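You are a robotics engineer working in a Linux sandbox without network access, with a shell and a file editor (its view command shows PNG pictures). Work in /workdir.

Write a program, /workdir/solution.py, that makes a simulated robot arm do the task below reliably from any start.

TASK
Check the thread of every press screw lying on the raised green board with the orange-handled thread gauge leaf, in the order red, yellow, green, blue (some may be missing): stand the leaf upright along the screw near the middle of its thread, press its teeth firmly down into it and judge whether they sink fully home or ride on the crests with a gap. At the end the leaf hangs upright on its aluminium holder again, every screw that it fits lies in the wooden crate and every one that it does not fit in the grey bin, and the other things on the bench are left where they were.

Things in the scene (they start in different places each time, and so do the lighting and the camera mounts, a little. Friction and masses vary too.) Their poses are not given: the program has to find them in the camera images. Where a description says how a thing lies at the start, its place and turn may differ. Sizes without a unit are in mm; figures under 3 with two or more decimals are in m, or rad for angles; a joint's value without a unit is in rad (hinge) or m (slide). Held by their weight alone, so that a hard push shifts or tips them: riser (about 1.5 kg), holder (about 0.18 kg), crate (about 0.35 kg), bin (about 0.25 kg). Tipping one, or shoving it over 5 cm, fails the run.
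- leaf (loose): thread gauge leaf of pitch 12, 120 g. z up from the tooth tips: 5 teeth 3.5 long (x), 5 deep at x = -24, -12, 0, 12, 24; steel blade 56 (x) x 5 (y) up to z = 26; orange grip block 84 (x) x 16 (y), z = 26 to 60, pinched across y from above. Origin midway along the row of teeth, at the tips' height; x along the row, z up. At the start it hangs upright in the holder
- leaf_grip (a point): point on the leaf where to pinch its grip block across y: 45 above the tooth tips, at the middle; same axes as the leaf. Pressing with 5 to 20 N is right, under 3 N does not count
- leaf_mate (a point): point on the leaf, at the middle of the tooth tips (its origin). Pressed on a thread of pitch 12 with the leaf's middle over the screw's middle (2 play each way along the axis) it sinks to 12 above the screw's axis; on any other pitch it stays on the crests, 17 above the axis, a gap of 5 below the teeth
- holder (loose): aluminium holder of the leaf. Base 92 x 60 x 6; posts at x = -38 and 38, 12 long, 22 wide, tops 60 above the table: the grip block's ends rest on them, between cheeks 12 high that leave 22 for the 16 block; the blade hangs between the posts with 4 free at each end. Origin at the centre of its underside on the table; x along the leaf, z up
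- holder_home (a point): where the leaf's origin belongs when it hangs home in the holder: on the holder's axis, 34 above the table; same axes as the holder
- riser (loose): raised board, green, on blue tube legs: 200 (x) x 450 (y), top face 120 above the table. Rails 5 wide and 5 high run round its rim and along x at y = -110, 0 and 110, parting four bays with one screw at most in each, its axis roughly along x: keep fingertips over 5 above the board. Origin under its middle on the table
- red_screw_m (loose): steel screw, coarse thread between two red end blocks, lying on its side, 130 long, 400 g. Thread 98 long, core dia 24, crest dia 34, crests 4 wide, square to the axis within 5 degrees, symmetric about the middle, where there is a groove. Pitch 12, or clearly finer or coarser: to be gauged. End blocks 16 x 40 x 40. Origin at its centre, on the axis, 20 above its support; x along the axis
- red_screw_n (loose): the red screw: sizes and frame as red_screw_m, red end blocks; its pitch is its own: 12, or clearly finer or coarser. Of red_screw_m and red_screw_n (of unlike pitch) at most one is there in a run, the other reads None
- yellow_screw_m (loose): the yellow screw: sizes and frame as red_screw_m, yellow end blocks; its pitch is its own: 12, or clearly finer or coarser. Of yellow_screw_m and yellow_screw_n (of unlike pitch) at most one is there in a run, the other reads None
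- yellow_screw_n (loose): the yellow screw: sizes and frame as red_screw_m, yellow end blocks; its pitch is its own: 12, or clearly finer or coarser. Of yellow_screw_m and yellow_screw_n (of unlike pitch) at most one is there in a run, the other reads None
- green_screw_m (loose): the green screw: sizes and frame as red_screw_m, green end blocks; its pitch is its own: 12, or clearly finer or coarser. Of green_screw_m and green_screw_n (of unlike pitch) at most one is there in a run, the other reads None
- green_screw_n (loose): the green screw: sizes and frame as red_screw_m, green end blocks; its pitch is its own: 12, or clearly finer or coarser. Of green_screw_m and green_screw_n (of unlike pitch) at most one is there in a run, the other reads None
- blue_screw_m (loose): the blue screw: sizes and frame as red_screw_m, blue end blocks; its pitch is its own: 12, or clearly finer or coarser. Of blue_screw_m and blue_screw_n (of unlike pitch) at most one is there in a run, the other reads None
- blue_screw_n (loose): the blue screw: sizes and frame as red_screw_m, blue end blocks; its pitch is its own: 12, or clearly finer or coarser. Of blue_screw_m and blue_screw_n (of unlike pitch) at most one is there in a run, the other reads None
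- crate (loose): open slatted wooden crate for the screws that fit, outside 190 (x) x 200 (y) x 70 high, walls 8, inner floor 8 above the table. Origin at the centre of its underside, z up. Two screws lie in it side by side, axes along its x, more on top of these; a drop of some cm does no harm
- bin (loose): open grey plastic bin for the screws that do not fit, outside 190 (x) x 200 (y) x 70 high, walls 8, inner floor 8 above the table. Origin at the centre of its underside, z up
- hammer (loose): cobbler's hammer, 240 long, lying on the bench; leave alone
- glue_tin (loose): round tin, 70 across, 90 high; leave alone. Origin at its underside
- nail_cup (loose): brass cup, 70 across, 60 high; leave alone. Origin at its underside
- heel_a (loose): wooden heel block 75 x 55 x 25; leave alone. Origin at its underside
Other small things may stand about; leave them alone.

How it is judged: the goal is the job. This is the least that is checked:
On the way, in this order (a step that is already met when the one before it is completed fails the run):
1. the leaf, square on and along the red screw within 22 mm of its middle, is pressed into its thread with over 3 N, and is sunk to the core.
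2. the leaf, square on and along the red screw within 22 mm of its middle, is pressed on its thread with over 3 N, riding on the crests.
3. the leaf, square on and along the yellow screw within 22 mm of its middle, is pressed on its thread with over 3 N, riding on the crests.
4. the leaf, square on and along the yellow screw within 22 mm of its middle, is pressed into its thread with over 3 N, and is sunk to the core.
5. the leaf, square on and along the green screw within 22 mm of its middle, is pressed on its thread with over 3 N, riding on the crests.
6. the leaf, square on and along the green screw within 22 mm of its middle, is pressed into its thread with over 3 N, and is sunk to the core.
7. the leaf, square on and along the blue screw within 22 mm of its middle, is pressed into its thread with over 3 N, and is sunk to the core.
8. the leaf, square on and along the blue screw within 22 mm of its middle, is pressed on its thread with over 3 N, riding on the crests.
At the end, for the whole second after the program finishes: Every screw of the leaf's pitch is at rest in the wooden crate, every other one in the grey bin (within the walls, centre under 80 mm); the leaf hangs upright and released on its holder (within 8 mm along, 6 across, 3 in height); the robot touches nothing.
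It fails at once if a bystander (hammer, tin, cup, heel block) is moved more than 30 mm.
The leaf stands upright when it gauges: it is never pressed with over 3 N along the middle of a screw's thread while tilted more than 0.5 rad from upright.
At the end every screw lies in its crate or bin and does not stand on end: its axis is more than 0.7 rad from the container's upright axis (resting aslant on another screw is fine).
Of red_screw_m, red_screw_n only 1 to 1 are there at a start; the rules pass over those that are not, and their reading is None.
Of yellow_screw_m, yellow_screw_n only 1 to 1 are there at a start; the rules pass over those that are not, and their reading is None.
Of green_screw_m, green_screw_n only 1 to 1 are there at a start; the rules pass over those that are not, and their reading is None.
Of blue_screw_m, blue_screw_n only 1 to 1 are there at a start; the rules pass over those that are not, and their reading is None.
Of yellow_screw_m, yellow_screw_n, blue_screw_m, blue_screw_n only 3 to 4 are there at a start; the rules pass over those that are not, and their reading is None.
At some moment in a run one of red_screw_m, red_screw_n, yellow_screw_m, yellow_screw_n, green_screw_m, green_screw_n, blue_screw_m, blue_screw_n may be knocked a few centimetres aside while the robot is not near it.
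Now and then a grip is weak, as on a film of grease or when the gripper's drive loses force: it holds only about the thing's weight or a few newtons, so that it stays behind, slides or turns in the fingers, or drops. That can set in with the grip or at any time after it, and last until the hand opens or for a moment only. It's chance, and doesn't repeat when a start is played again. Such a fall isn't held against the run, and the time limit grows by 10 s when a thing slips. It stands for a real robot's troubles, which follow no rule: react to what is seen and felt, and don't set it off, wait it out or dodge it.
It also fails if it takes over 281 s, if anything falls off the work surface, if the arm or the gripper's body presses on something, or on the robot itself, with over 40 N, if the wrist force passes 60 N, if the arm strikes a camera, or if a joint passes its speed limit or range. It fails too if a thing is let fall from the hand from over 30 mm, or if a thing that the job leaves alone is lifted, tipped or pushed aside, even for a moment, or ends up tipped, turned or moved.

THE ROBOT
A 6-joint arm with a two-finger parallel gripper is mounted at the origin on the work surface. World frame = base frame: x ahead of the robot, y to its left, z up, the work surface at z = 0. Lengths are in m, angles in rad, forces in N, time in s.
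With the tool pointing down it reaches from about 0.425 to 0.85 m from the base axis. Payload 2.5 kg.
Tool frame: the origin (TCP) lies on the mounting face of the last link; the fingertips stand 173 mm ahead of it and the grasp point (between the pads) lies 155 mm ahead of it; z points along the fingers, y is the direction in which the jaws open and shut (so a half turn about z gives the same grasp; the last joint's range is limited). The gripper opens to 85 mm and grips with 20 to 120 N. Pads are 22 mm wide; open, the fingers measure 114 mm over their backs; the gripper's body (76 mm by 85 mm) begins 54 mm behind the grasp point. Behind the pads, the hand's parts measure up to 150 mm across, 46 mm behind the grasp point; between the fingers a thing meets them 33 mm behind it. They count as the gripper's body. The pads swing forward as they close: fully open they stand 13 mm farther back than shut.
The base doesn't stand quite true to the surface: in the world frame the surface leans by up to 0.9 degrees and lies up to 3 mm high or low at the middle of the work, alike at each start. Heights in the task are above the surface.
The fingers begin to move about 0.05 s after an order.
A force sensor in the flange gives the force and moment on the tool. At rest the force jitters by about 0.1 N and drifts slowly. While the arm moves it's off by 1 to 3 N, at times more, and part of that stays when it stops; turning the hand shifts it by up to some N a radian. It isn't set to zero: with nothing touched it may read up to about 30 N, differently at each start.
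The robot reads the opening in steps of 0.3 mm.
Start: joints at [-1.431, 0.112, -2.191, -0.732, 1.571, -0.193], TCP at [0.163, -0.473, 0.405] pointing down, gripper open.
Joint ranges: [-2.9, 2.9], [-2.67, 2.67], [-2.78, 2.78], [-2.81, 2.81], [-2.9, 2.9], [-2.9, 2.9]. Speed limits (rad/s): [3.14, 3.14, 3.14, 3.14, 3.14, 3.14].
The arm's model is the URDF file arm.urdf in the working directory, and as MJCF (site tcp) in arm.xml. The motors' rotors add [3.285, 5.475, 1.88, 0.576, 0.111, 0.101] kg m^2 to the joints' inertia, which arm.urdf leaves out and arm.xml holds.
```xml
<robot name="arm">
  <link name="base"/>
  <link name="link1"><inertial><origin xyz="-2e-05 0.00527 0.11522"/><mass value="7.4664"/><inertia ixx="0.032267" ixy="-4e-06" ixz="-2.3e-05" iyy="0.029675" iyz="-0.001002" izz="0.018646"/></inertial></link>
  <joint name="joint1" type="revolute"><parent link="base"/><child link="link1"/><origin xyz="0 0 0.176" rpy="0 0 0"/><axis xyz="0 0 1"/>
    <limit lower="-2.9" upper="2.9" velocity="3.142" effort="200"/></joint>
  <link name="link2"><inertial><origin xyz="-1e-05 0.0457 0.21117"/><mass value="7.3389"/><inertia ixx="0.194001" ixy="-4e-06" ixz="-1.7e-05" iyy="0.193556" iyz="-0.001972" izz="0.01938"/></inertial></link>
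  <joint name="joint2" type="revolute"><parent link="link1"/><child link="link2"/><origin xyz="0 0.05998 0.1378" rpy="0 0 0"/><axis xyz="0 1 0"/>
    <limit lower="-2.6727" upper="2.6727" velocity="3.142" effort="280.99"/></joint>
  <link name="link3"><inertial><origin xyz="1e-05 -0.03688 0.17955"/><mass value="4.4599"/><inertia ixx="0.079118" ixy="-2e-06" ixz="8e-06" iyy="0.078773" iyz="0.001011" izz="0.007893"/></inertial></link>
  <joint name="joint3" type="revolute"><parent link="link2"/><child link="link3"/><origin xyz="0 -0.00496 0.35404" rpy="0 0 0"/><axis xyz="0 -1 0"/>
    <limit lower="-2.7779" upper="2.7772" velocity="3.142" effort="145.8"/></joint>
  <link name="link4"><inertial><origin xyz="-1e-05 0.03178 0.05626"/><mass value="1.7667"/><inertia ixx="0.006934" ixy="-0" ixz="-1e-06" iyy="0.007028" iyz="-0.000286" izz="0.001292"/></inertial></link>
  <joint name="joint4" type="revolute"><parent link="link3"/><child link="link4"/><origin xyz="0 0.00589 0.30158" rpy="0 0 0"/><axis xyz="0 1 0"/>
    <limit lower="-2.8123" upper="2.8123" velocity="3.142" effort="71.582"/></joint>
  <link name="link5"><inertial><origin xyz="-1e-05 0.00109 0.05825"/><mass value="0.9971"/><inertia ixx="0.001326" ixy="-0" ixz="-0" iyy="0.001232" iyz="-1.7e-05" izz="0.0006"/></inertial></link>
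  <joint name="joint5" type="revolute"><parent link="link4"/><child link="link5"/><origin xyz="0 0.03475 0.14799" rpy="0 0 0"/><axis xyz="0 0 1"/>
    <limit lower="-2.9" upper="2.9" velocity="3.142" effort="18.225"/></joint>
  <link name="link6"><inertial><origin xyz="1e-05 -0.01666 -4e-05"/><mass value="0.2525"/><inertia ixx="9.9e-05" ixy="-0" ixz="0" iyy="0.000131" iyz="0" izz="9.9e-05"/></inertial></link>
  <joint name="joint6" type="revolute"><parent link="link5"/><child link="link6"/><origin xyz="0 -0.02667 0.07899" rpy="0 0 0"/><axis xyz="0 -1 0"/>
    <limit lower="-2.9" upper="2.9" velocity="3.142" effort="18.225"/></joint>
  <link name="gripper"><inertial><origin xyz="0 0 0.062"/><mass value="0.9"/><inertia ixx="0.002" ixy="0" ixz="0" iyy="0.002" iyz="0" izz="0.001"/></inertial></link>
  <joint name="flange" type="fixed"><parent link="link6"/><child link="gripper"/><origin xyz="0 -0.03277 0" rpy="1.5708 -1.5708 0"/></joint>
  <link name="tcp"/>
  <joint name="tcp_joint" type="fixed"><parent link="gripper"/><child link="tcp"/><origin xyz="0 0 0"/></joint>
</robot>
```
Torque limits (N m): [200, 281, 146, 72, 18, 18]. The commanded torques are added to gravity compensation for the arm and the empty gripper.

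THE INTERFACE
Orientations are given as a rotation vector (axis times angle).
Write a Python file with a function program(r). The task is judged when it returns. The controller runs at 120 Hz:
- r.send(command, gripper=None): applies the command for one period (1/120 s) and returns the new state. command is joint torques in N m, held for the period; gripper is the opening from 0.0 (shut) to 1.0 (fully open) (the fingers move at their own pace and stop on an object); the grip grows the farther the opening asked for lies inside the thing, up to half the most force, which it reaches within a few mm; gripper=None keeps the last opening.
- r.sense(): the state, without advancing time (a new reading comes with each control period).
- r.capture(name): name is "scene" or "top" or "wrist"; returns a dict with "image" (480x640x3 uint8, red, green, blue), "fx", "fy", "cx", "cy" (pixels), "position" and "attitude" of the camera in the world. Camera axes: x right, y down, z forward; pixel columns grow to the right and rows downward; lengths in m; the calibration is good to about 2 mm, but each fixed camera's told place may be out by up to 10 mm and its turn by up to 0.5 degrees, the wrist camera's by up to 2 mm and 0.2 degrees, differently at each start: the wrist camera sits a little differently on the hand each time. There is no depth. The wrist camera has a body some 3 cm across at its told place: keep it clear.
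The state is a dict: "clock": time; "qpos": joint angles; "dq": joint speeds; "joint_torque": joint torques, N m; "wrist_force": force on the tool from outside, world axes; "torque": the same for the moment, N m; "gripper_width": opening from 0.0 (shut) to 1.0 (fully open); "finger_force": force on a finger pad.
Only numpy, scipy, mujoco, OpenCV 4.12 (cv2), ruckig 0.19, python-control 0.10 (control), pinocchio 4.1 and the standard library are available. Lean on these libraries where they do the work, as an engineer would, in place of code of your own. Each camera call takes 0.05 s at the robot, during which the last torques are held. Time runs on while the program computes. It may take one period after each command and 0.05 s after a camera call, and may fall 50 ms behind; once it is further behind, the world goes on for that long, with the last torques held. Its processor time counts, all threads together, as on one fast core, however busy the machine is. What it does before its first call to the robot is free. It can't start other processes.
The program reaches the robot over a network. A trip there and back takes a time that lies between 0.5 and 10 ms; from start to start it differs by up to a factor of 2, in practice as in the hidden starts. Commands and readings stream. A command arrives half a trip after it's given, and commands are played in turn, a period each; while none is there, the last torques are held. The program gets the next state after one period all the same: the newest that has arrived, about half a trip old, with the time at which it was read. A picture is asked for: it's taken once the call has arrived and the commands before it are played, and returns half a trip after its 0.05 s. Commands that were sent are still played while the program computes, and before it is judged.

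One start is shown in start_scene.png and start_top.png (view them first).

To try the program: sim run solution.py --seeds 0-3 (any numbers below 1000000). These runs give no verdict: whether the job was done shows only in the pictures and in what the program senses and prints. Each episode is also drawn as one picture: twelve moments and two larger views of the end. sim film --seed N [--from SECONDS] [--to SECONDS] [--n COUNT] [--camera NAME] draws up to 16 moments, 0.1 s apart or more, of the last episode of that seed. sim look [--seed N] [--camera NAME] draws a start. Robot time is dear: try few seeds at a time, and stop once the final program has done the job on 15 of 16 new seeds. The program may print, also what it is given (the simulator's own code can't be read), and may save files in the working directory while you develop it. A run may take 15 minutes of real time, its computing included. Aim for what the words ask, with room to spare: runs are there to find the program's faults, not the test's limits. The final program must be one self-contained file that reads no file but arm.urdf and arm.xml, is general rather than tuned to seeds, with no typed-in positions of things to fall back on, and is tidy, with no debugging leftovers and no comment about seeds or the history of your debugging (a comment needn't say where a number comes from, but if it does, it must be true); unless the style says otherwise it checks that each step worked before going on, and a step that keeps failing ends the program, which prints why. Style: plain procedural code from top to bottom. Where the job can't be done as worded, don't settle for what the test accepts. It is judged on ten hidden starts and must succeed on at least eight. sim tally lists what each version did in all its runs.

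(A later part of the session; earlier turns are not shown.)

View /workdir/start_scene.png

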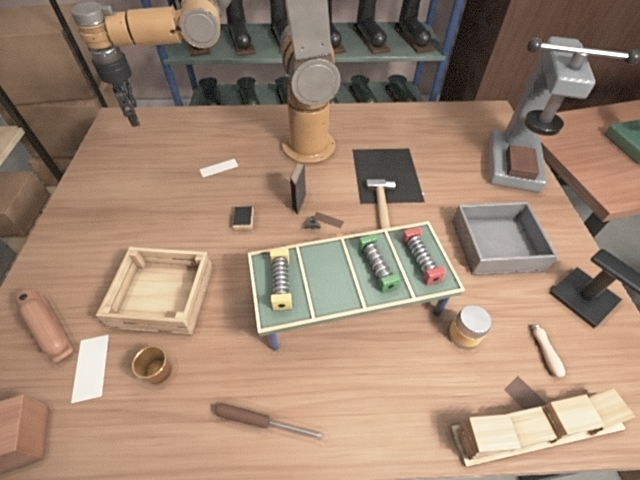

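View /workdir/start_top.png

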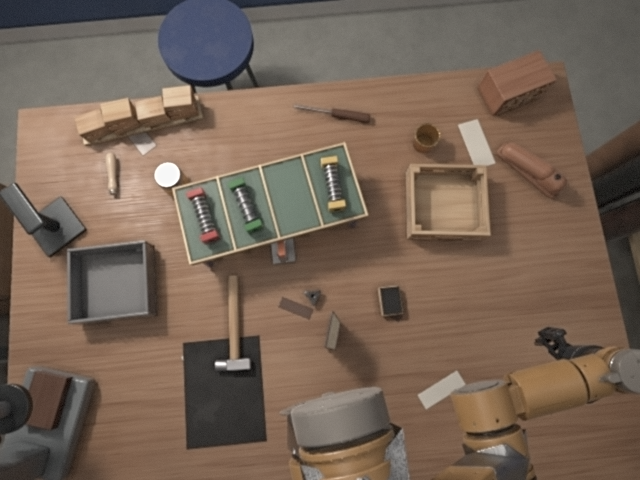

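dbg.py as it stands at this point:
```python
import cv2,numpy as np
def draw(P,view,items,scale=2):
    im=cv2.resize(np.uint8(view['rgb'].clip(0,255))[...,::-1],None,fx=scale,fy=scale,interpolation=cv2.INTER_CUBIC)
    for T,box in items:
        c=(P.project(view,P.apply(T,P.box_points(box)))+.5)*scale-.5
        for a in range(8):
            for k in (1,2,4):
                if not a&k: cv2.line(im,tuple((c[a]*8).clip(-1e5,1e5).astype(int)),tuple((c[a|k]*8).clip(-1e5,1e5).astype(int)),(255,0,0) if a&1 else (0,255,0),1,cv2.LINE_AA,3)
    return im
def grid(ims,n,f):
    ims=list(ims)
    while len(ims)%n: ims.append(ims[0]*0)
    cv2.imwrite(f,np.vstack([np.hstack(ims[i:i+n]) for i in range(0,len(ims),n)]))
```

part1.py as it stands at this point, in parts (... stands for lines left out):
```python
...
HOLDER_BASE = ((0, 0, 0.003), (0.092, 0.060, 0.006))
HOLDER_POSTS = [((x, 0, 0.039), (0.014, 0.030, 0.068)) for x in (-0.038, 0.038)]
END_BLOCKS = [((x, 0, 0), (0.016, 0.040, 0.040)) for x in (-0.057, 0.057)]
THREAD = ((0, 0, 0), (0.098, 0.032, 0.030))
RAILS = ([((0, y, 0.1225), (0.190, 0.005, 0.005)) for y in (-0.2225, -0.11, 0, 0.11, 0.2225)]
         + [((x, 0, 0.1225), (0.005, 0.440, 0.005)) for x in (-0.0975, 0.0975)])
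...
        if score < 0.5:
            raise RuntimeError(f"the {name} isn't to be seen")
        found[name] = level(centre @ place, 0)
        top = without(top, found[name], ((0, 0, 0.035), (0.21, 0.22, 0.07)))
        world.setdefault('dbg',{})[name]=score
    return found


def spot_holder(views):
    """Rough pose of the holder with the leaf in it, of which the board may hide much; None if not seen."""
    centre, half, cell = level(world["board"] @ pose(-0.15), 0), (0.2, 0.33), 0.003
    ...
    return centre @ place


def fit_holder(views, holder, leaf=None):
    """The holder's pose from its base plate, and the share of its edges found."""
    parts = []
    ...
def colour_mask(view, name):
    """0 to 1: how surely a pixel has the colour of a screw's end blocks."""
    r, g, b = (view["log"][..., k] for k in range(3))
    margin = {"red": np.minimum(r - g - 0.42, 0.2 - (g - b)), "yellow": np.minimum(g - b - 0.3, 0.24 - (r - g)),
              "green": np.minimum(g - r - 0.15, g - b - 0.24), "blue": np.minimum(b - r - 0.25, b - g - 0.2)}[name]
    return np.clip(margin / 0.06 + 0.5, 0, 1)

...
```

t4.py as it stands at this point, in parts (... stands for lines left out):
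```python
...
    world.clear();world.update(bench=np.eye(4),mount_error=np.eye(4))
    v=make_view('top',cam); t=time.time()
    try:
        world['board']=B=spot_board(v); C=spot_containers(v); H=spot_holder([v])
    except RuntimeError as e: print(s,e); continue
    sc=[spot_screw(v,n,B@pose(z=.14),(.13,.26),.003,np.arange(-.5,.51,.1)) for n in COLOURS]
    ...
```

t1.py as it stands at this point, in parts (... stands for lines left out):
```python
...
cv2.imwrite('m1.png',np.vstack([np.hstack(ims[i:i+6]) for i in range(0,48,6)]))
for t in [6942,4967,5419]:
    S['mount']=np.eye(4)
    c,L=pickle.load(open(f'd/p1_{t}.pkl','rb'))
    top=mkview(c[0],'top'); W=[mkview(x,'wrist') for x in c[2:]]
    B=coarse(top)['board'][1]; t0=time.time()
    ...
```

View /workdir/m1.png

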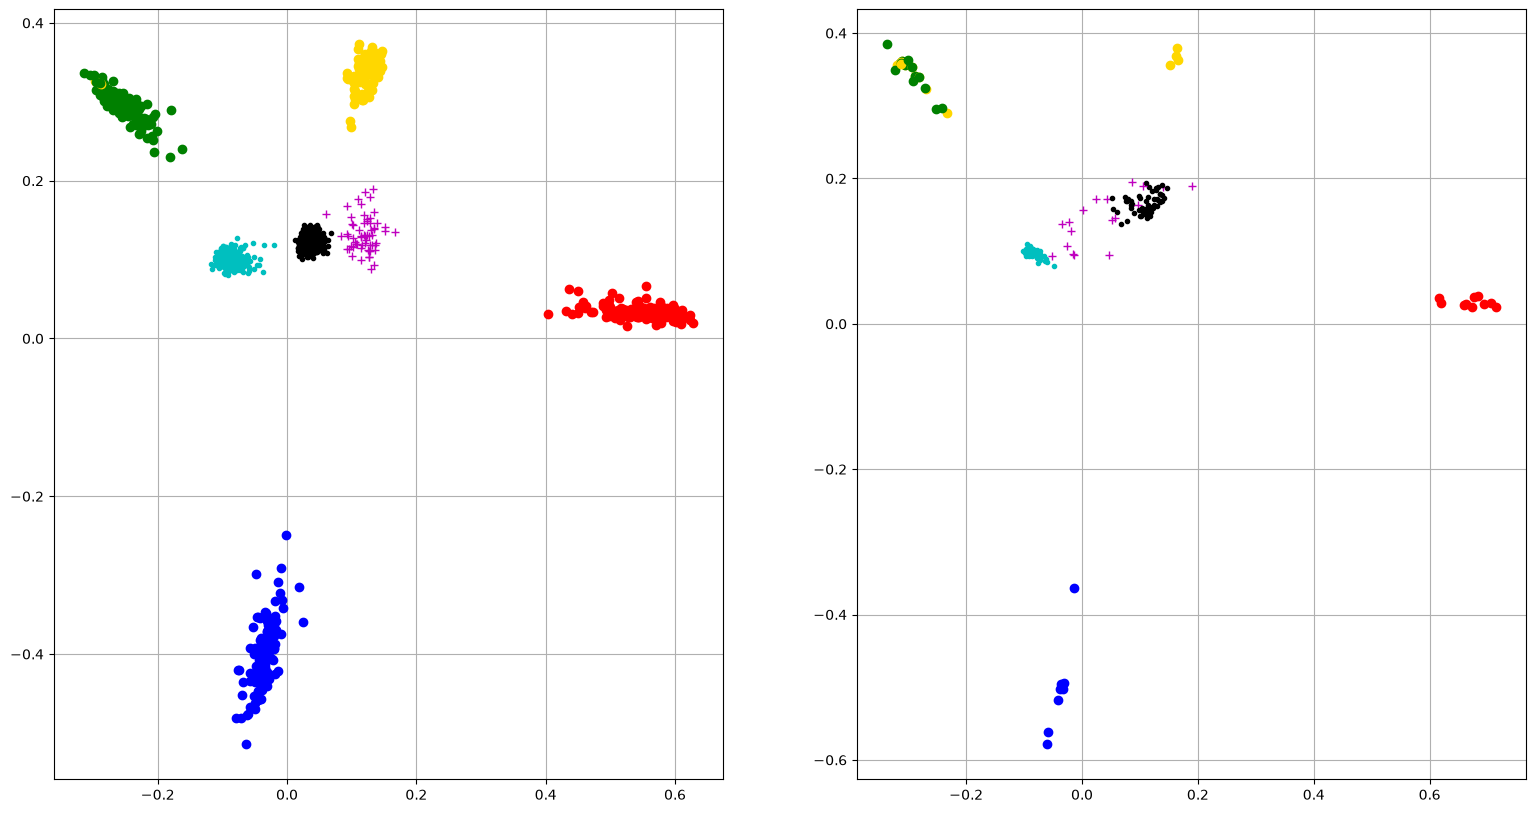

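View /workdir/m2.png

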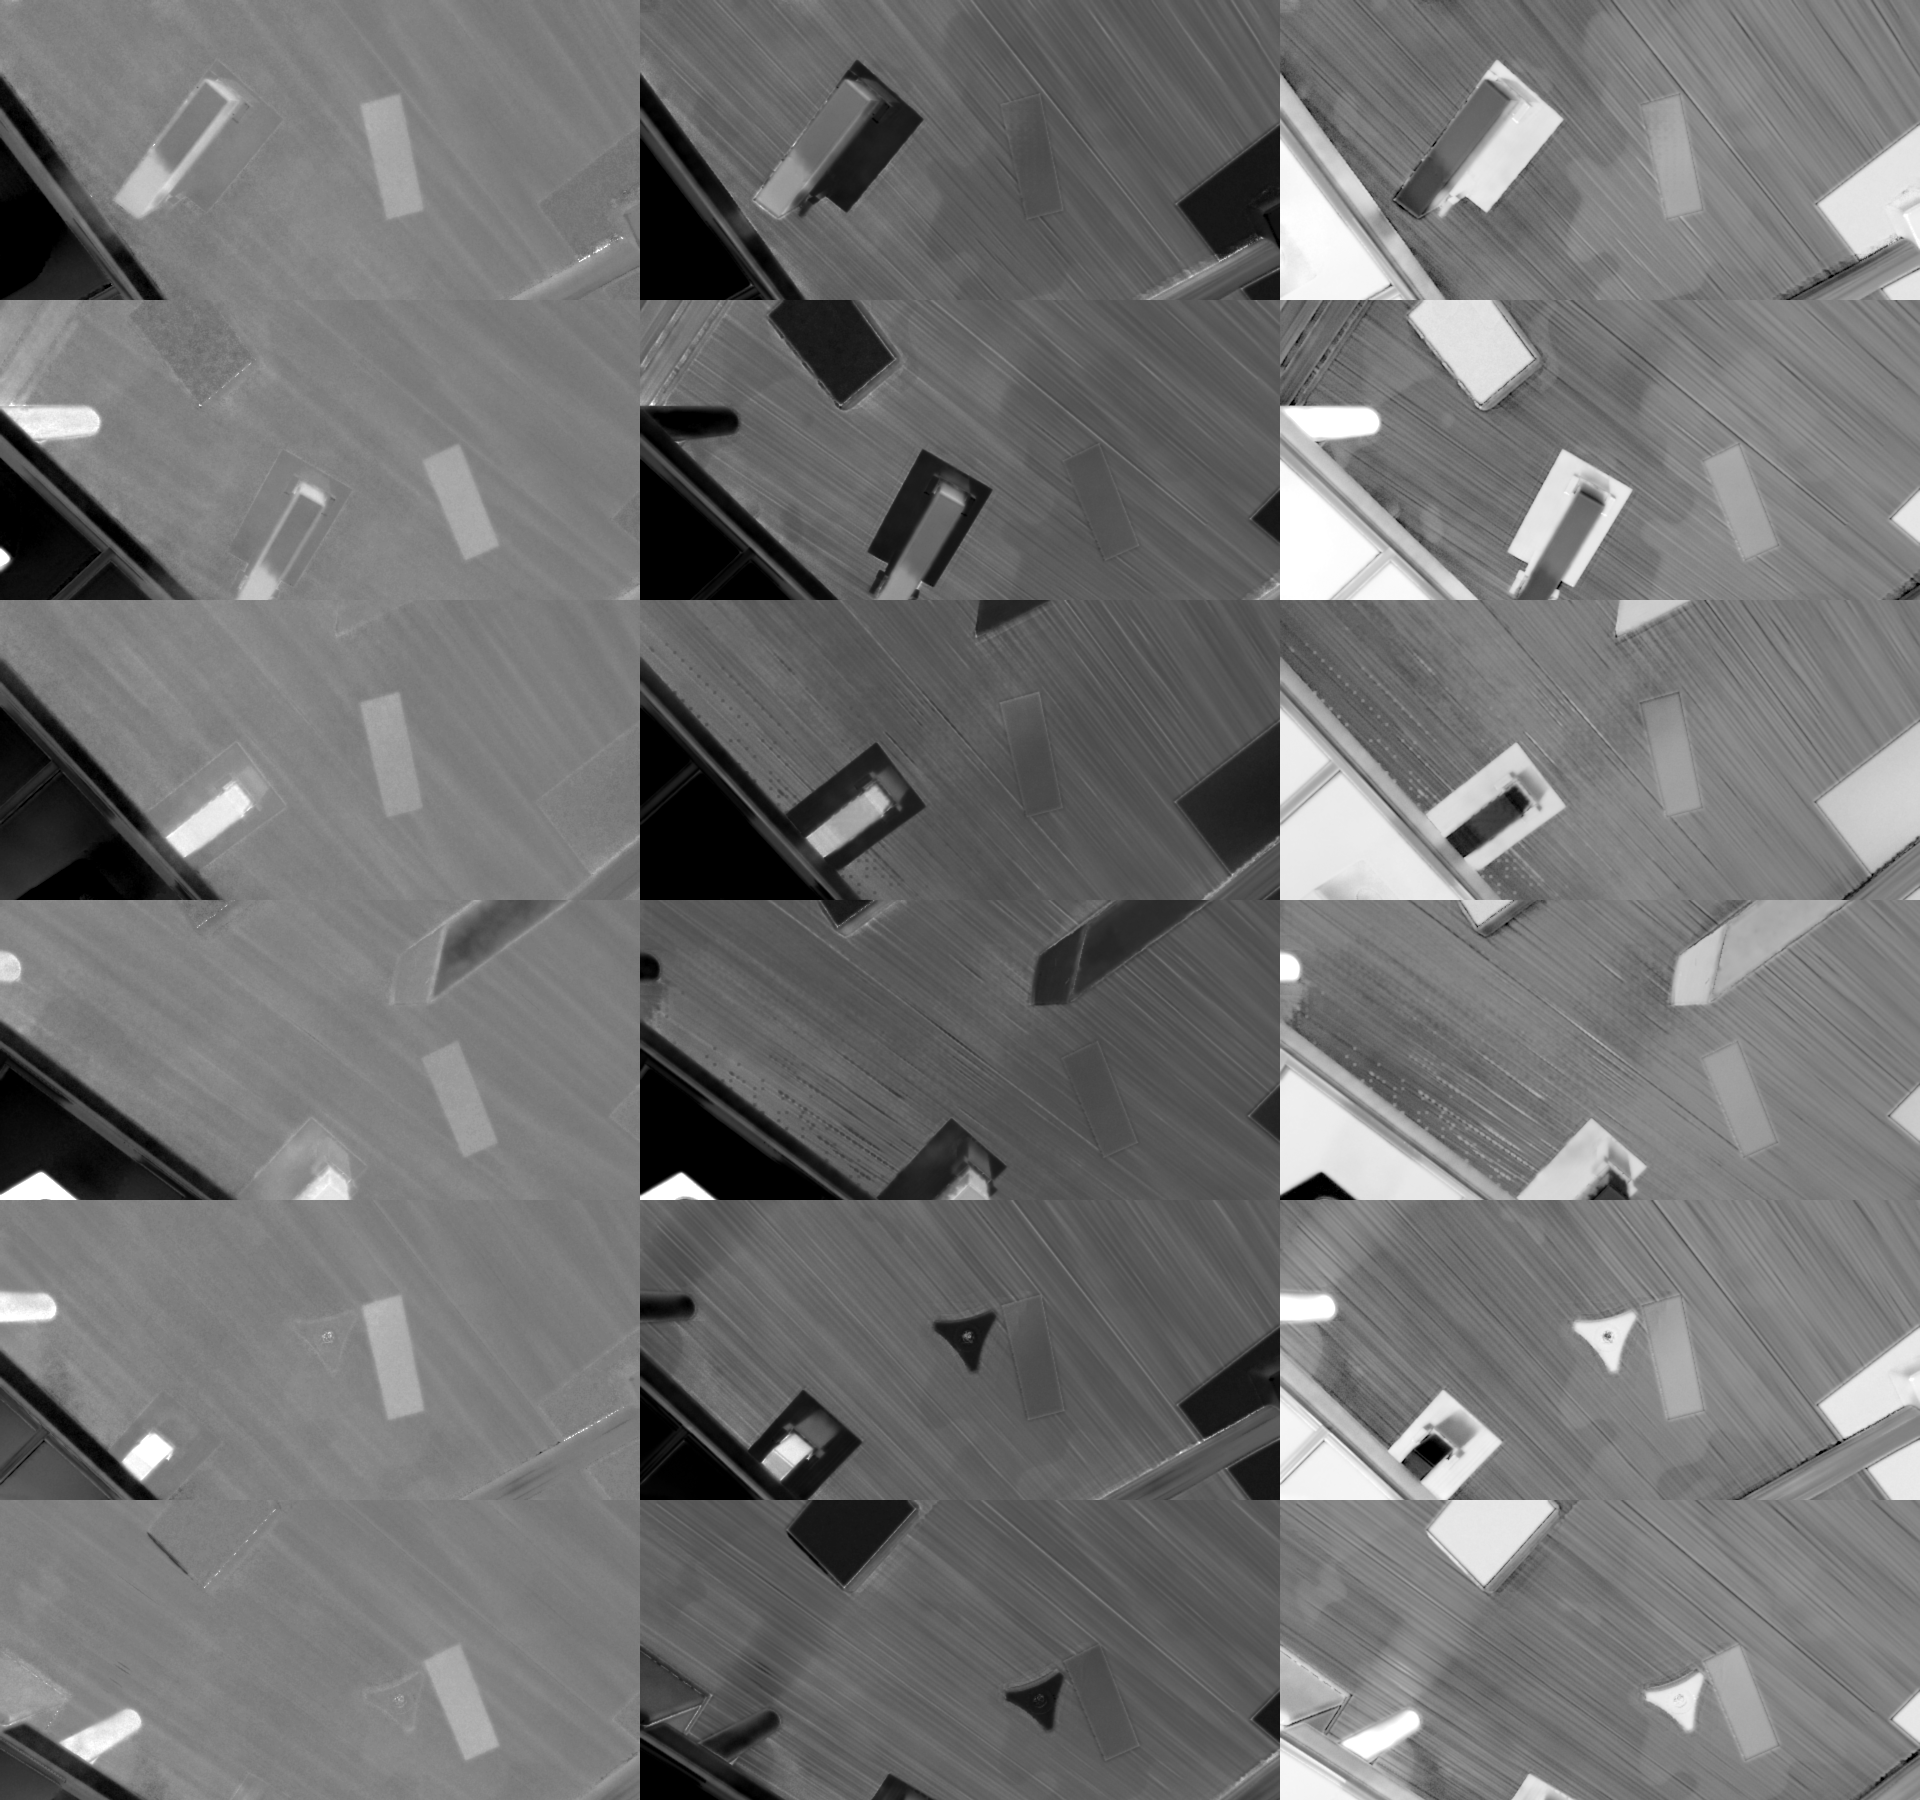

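```bash
cd /workdir; python3 - <<'E'
s=open('part1.py').read()
a=s.index('def spot_holder'); b=s.index('def fit_holder')
s=s[:a]+'''def leaf_mask(view):
    """0 to 1: how surely a pixel shows the leaf's orange block, which is redder than the bench."""
    redness = view["rgb"] @ np.float32(COLOURS["red"])
    return np.clip((redness - np.percentile(redness[view["clear"] > 0], 75)) / 14 - 0.2, 0, 1)


def metal_mask(view):
    return np.clip(shade(view, GREY) / 0.08 + 2.8, 0, 1) * (shade(view, BOARD_GREEN) < 0.02)


def spot_holder(views):
    """Score and rough pose of the holder with the leaf in it, of which the board may hide much."""
    centre, half, cell = level(world["board"] @ pose(-0.15), 0), (0.2, 0.33), 0.003
    metal, orange = 0, 0
    for view in views:
        view = without(without(view, world["board"], BOARD), world["bin"], CONTAINER)
        metal += plan_view(view, metal_mask(view), centre @ pose(z=0.006), half, cell)
        orange += plan_view(view, leaf_mask(view), centre @ pose(z=0.088), half, cell)
    layers = [(metal, patch(0.092, 0.06, 0.015)), (orange, patch(0.084, 0.02, 0.012))]
    score, place = best_match(layers, np.arange(-1.0, 1.01, 0.07), cell,
                              lambda scores: scores[0].clip(0) * np.sqrt(scores[1].clip(0)))
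    return score, centre @ place


'''+s[b:]
s=s.replace('"yellow": np.minimum(g - b - 0.3, 0.24 - (r - g))','"yellow": np.minimum(g - b - 0.255, 0.15 - abs(r - g - 0.08))')
s=s.replace('r - g - 0.42, 0.2 - (g - b)','r - g - 0.36, 0.13 - (g - b)').replace("g - r - 0.15, g - b - 0.24","g - r - 0.14, g - b - 0.19").replace("b - r - 0.25, b - g - 0.2","b - r - 0.18, b - g - 0.18")
s=s.replace("((0, 0, 0.035), (0.21, 0.22, 0.07))","CONTAINER").replace("THREAD = (","CONTAINER = ((0, 0, 0.035), (0.205, 0.215, 0.070))\nTHREAD = (")
open('part1.py','w').write(s)
s=open('t4.py').read()
s=s.replace("H=spot_holder([v])","world.update(C);hs,H=spot_holder([v]);world['dbg']['h']=hs")
open('t4.py','w').write(s)
E
cat > t6.py <<'E'
import part1 as P
from part1 import *
from dbg import *
import pickle,time
np.set_printoptions(precision=4,suppress=True,linewidth=160)
ims=[]
for t in [6942,4967,5419]:
    c,L=pickle.load(open(f'd/p1_{t}.pkl','rb'));world.update(bench=np.eye(4),mount_error=np.eye(4))
    W=[make_view('wrist',x) for x in c[2:]]; top=make_view('top',c[0])
    B=spot_board(top); world['board']=B; world.update(spot_containers(top)); B,q=fit_pose(B,rail_parts(W[1:2]),(.02,.02,.005,0,0,.1),(24,12,5)); B,q=fit_pose(B,rail_parts(W),(.02,.02,.01,.02,.02,.1),(12,6,3,2),[.002]*3+[.003]*3)
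    world.update(board=B,bench=B@inv(pose(B[0,3],B[1,3],0,heading(B))))
    sc,H0=spot_holder(W[-2:]); H,q=fit_holder(W[-2:],H0,H0@pose(z=.034)); Lf,q2=fit_hanging_leaf(W[-2:],H@pose(z=.034))
    print(t,sc,q,q2,to_vector(inv(B)@H),to_vector(inv(H)@H0),to_vector(inv(H)@Lf))
    ims.append(draw(P,W[-2],[(H,HOLDER_BASE),(Lf,GRIP_BLOCK)])[100:700,:640])
    for n in COLOURS:
        s,T=spot_screw(W[1],n,B@pose(z=.14),(.13,.26),.003,np.arange(-.5,.51,.1))
        if s>.3:
            r=[fit_screw([v],n,T,planar(.01,.15)) for v in W[:6]]
            print('  ',n,round(s,2),[(np.round(to_vector(inv(T)@a)[[0,1,5]]*1000,1).tolist(),round(q,2)) for a,q in r if q>.4])
            a,q=fit_screw(W[:6],n,T,(.01,.01,.005,.03,.03,.1));print('       ',to_vector(inv(T)@a)*1000,q)
        else: print('  ',n,s)
    for n,v in zip(('bin','crate') if world['bin'][1,3]<0 else ('crate','bin'),(W[0],W[2])):
        C=level(world[n],.07); t0=time.time()
        s,pl=best_match(container_layers([without(v,B,BOARD)],n,C,(.17,.17),.002),np.arange(-.12,.121,.02),.002); print(n,s,to_vector(pl),time.time()-t0)
        ims.append(cv2.resize(draw(P,v,[(C@pl,((0,0,0),(.19,.2,0)))]),(640,600)))
grid(ims,3,'m2.png')
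E
python3 t4.py | cut -c1-110; python3 t6.py
```

View /workdir/m2.png

```text
0 {'bin': 1.14, 'crate': 1.25, 'h': 0.13} [0.9, 0.95, 0.97, 0.0] s 11 1.06
1 {'bin': 1.48, 'crate': 1.44, 'h': 0.39} [0.98, 0.95, 0.96, 1.03] s 110 1.09
2 {'bin': 1.3, 'crate': 1.43, 'h': 0.03} [0.97, 0.98, 1.01, 1.06] s 200 1.07
3 {'bin': 1.36, 'crate': 1.45, 'h': 0.32} [0.95, 0.98, 0.98, 1.02] s 32 1.08
4 {'bin': 1.35, 'crate': 1.18, 'h': 0.11} [1.01, 0.04, 1.0, 1.0] s 8 1.1
5 {'bin': 1.36, 'crate': 1.59, 'h': 0.31} [0.99, 0.92, 1.01, 0.99] s 38 1.07
6 {'bin': 1.33, 'crate': 1.28, 'h': 0.39} [0.97, 0.95, 1.08, 1.09] s -49 1.08
7 {'bin': 1.26, 'crate': 1.47, 'h': 0.3} [0.97, 0.97, 0.98, 0.99] s 38 1.07
8 {'bin': 1.51, 'crate': 0.73, 'h': 0.37} [0.96, 0.04, 0.98, 1.02] s 56 1.11
9 {'bin': 1.39, 'crate': 1.04, 'h': 0.31} [0.99, 0.9, 0.98, 1.01] s 59 1.09
10 {'bin': 1.37, 'crate': 1.25, 'h': 0.03} [0.93, 0.04, 1.03, 1.08] s 131 1.07
11 {'bin': 1.29, 'crate': 0.72, 'h': 0.03} [1.0, 0.92, 1.0, 1.05] s 209 1.09
12 {'bin': 1.08, 'crate': 1.02, 'h': 0.41} [1.05, 0.97, 1.0, 0.0] s 173 1.07
13 {'bin': 1.39, 'crate': 1.08, 'h': 0.17} [0.89, 0.98, 1.02, 1.04] s 11 1.05
14 {'bin': 1.42, 'crate': 1.25, 'h': 0.3} [0.97, 0.02, 1.01, 0.98] s 32 0.81
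15 {'bin': 1.37, 'crate': 1.27, 'h': 0.35} [0.88, 0.16, 1.02, 1.04] s 47 0.79
16 {'bin': 1.59, 'crate': 1.41, 'h': 0.42} [1.02, 0.91, 0.96, 1.05] s 89 0.8
17 {'bin': 1.21, 'crate': 1.0, 'h': 0.19} [0.89, 0.98, 0.95, 1.08] s 8 0.79
18 {'bin': 1.33, 'crate': 1.33, 'h': 0.2} [1.02, 0.92, 0.98, 1.04] s 14 0.8
19 {'bin': 1.42, 'crate': 1.05, 'h': 0.0} [0.95, 1.02, 1.01, 1.02] s 245 0.8
20 {'bin': 1.15, 'crate': 1.41, 'h': 0.0} [0.95, 0.87, 1.03, 1.06] s -94 0.8
21 {'bin': 1.25, 'crate': 0.9, 'h': 0.21} [0.83, 0.07, 0.97, 1.02] s 17 0.79
22 {'bin': 1.06, 'crate': 1.44, 'h': 0.02} [1.09, 1.0, 1.04, 1.04] s 203 0.81
23 {'bin': 1.43, 'crate': 1.44, 'h': 0.34} [0.91, 0.86, 0.99, 1.03] s 32 0.8
24 {'bin': 1.26, 'crate': 1.38, 'h': 0.39} [0.95, 0.94, 1.0, 0.0] s 62 0.8
25 {'bin': 1.56, 'crate': 1.15, 'h': 0.39} [0.94, 0.9, 1.01, 1.01] s 68 0.79
26 {'bin': 1.46, 'crate': 1.43, 'h': 0.0} [0.94, 0.86, 1.03, 1.04] s 233 0.88
27 {'bin': 1.38, 'crate': 1.59, 'h': 0.38} [1.03, 0.99, 0.98, 1.07] s 41 0.82
28 {'bin': 1.42, 'crate': 1.22, 'h': 0.36} [0.95, 1.0, 0.95, 1.02] s 41 0.82
29 {'bin': 0.95, 'crate': 1.38, 'h': 0.36} [0.98, 0.04, 0.98, 1.0] s 110 0.82
30 {'bin': 1.27, 'crate': 1.32, 'h': 0.01} [0.95, 0.89, 1.03, 1.06] s 2 0.83
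31 {'bin': 1.39, 'crate': 1.59, 'h': 0.26} [1.03, 0.93, 1.01, 1.06] s 26 0.83
32 {'bin': 1.17, 'crate': 1.27, 'h': 0.38} [0.82, 0.89, 0.99, 0.98] s 47 0.82
33 {'bin': 0.75, 'crate': 0.82, 'h': 0.38} [0.96, 0.85, 1.0, 1.01] s 74 0.86
34 {'bin': 1.33, 'crate': 1.15, 'h': 0.41} [0.93, 0.04, 0.54, 1.02] s 107 0.84
35 {'bin': 1.2, 'crate': 1.02, 'h': 0.28} [0.98, 1.03, 0.98, 1.02] s 26 0.84
36 {'bin': 0.87, 'crate': 1.59, 'h': 0.13} [0.94, 0.98, 0.99, 1.02] s 5 0.87
37 {'bin': 1.22, 'crate': 1.44, 'h': 0.28} [1.03, 0.97, 1.0, 0.97] s 23 0.86
38 {'bin': 1.22, 'crate': 1.44, 'h': 0.3} [0.97, 0.99, 1.01, 1.06] s 110 0.87
39 {'bin': 1.34, 'crate': 1.17, 'h': 0.09} [0.95, 0.7, 0.95, 1.08] s 5 0.85
40 {'bin': 1.4, 'crate': 1.51, 'h': 0.4} [0.93, 0.06, 0.99, 1.07] s 59 0.81
41 {'bin': 1.11, 'crate': 1.4, 'h': 0.13} [0.85, 1.0, 0.15, 1.05] s 11 0.83
42 {'bin': 1.27, 'crate': 0.97, 'h': 0.36} [0.9, 0.88, 0.99, 1.01] s 71 0.81
43 {'bin': 1.05, 'crate': 0.98, 'h': 0.39} [0.91, 0.04, 0.97, 0.99] s 113 0.82
44 {'bin': 1.33, 'crate': 1.35, 'h': 0.22} [0.95, 0.95, 0.99, 1.09] s 29 0.83
45 {'bin': 1.36, 'crate': 1.33, 'h': 0.35} [0.94, 0.95, 1.0, 0.0] s 128 0.85
46 {'bin': 1.28, 'crate': 1.38, 'h': 0.4} [0.97, 0.95, 0.99, 0.94] s 188 0.81
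47 {'bin': 1.3, 'crate': 0.88, 'h': 0.3} [0.93, 0.98, 0.96, 1.05] s 23 0.84
48 {'bin': 1.35, 'crate': 1.26, 'h': 0.39} [0.97, 0.03, 0.92, 0.95] s 44 0.88
49 {'bin': 1.27, 'crate': 1.46, 'h': 0.0} [0.95, 0.01, 1.0, 1.04] s 227 0.93
50 {'bin': 1.07, 'crate': 1.02, 'h': 0.37} [1.0, 0.97, 0.99, 1.0] s 56 0.95
51 {'bin': 1.69, 'crate': 1.46, 'h': 0.28} [1.01, 0.02, 0.98, 1.03] s 35 0.94
52 {'bin': 1.26, 'crate': 0.97, 'h': 0.0} [1.0, 1.02, 1.04, 1.09] s 248 0.84
53 {'bin': 1.47, 'crate': 0.83, 'h': 0.38} [0.92, 0.89, 1.0, 1.08] s 32 0.83
54 {'bin': 1.19, 'crate': 1.31, 'h': 0.39} [0.96, 0.84, 0.97, 0.95] s 137 0.82
55 {'bin': 1.34, 'crate': 1.22, 'h': 0.0} [0.99, 0.95, 0.97, 1.02] s -88 0.85
56 {'bin': 1.25, 'crate': 0.67, 'h': 0.37} [0.95, 0.91, 0.99, 1.06] s 68 0.85
57 {'bin': 1.31, 'crate': 0.98, 'h': 0.25} [1.01, 0.98, 0.97, 1.06] s 26 0.93
58 {'bin': 1.19, 'crate': 1.55, 'h': 0.38} [0.99, 0.91, 0.78, 1.01] s 71 0.83
59 {'bin': 1.29, 'crate': 1.3, 'h': 0.39} [0.97, 0.95, 1.03, 0.0] s 74 0.85
60 {'bin': 1.44, 'crate': 1.34, 'h': 0.38} [0.94, 0.85, 1.03, 1.05] s 44 0.87
6942 1.1742152 0.7077922077922078 0.8829787234042553 [-0.1479 -0.0461 -0.      0.      0.      0.3388] [ 0.0012  0.0007  0.      0.      0.     -0.0088] [-0.0001 -0.0004  0.034  -0.      0.     -0.0027]
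   red 1.01 [([2.1, -0.3, -33.1], np.float64(0.63)), ([1.6, 0.1, -17.7], np.float64(0.6)), ([1.9, -0.3, -30.0], np.float64(0.71)), ([1.8, -0.0, -25.0], np.float64(0.65))]
        [  1.7663   0.1546  -1.8985   1.3852   3.554  -29.7969] 0.6566523605150214
   yellow 0.95 [([2.5, -1.9, -52.9], np.float64(0.54)), ([1.7, 1.0, -7.3], np.float64(0.77))]
        [  2.4285  -1.7363  -1.4845  32.8601   0.3331 -53.0797] 0.5384615384615384
   green 1.11 [([1.5, 0.0, 12.5], np.float64(0.66)), ([0.9, -1.2, -4.2], np.float64(0.83)), ([1.9, 0.2, -5.2], np.float64(0.56))]
        [  1.2298  -0.6689  -3.4486 -17.5444   7.89     3.1529] 0.48945147679324896
   blue 0.97 [([-2.2, -3.2, 58.2], np.float64(0.44)), ([-2.3, -3.9, 77.9], np.float64(0.58)), ([-2.2, -3.8, 76.4], np.float64(0.68)), ([-2.3, -2.7, 46.6], np.float64(0.49))]
        [-2.0879 -3.814  -1.1671 -3.1518 -7.7624 68.6977] 0.5186567164179104
crate 0.4780207 [ 0.01  -0.004  0.     0.     0.     0.02 ] 0.10329270362854004
bin 1.3891886 [-0.01   0.002  0.     0.     0.     0.02 ] 0.10933542251586914
4967 0.7011924 0.7768595041322314 0.9090909090909091 [-0.0977  0.0663 -0.     -0.     -0.     -0.0212] [-0.0043 -0.0003  0.      0.     -0.      0.0012] [-0.     -0.0001  0.034  -0.     -0.     -0.001 ]
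   red 1.07 [([1.9, 3.5, 2.5], np.float64(0.75)), ([2.2, 2.4, -2.0], np.float64(0.69)), ([2.6, 1.2, 4.5], np.float64(0.65)), ([2.3, 3.6, 0.7], np.float64(0.59))]
        [  1.9109   1.9945  -2.4996 -27.474    6.3026   0.7363] 0.673202614379085
   yellow 0.048919946
   green 1.04 [([-1.7, 0.2, -36.3], np.float64(0.47)), ([1.9, 0.9, -32.3], np.float64(0.68)), ([-0.5, 0.4, -37.6], np.float64(0.47))]
        [  1.2358   0.3696  -3.2043   3.5977  -7.5976 -39.1511] 0.5020576131687243
   blue 1.03 [([-0.5, -0.1, 21.0], np.float64(0.55)), ([-0.3, -0.7, 31.7], np.float64(0.9)), ([-3.6, -0.1, 34.8], np.float64(0.72)), ([-0.3, -0.4, 35.0], np.float64(0.54)), ([-0.7, 0.4, 48.9], np.float64(0.45))]
        [-0.577   1.1666 -2.2502 33.7887 -3.3381 31.964 ] 0.6167883211678832
crate 0.99390185 [ 0.01 -0.01  0.    0.    0.    0.  ] 0.10938119888305664
bin 1.5647342 [ 0.004 -0.002  0.     0.     0.     0.02 ] 0.12444353103637695
5419 0.2017096 0.4845360824742268 0.35 [-0.0809 -0.0669  0.      0.     -0.      0.0728] [-0.      0.0009 -0.      0.      0.     -0.0228] [-0.     -0.0001  0.034   0.      0.     -0.0213]
   red 1.05 [([-0.5, -3.8, 3.1], np.float64(0.61)), ([-0.5, -3.9, 2.8], np.float64(0.85)), ([-1.9, -2.4, -16.5], np.float64(0.53)), ([-0.4, -4.7, -9.0], np.float64(0.65))]
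        [-0.6837 -3.5316 -1.6761 28.4165  7.6553 -8.3257] 0.6289752650176679
   yellow 1.01 [([1.5, -0.5, 0.6], np.float64(0.44)), ([1.4, 0.3, 17.4], np.float64(0.72)), ([1.8, 0.0, 3.7], np.float64(0.73)), ([1.5, -0.3, -1.3], np.float64(0.57))]
        [ 1.5786  0.0719 -2.3328 -1.972  -5.8036  4.1132] 0.6419213973799127
   green 1.07 [([2.5, 1.7, -13.8], np.float64(0.67)), ([1.7, 1.0, -13.8], np.float64(0.52)), ([-0.2, 6.0, -135.1], np.float64(0.59)), ([2.5, 1.7, -13.2], np.float64(0.58))]
        [  2.3382   1.1668  -0.6109   2.8842   5.4249 -18.2733] 0.39080459770114945
   blue 0.22568238
bin 1.1428883 [ 0.01  -0.002  0.     0.     0.     0.02 ] 0.10212421417236328
crate 1.176362 [0.01  0.002 0.    0.    0.    0.   ] 0.10249686241149902
```

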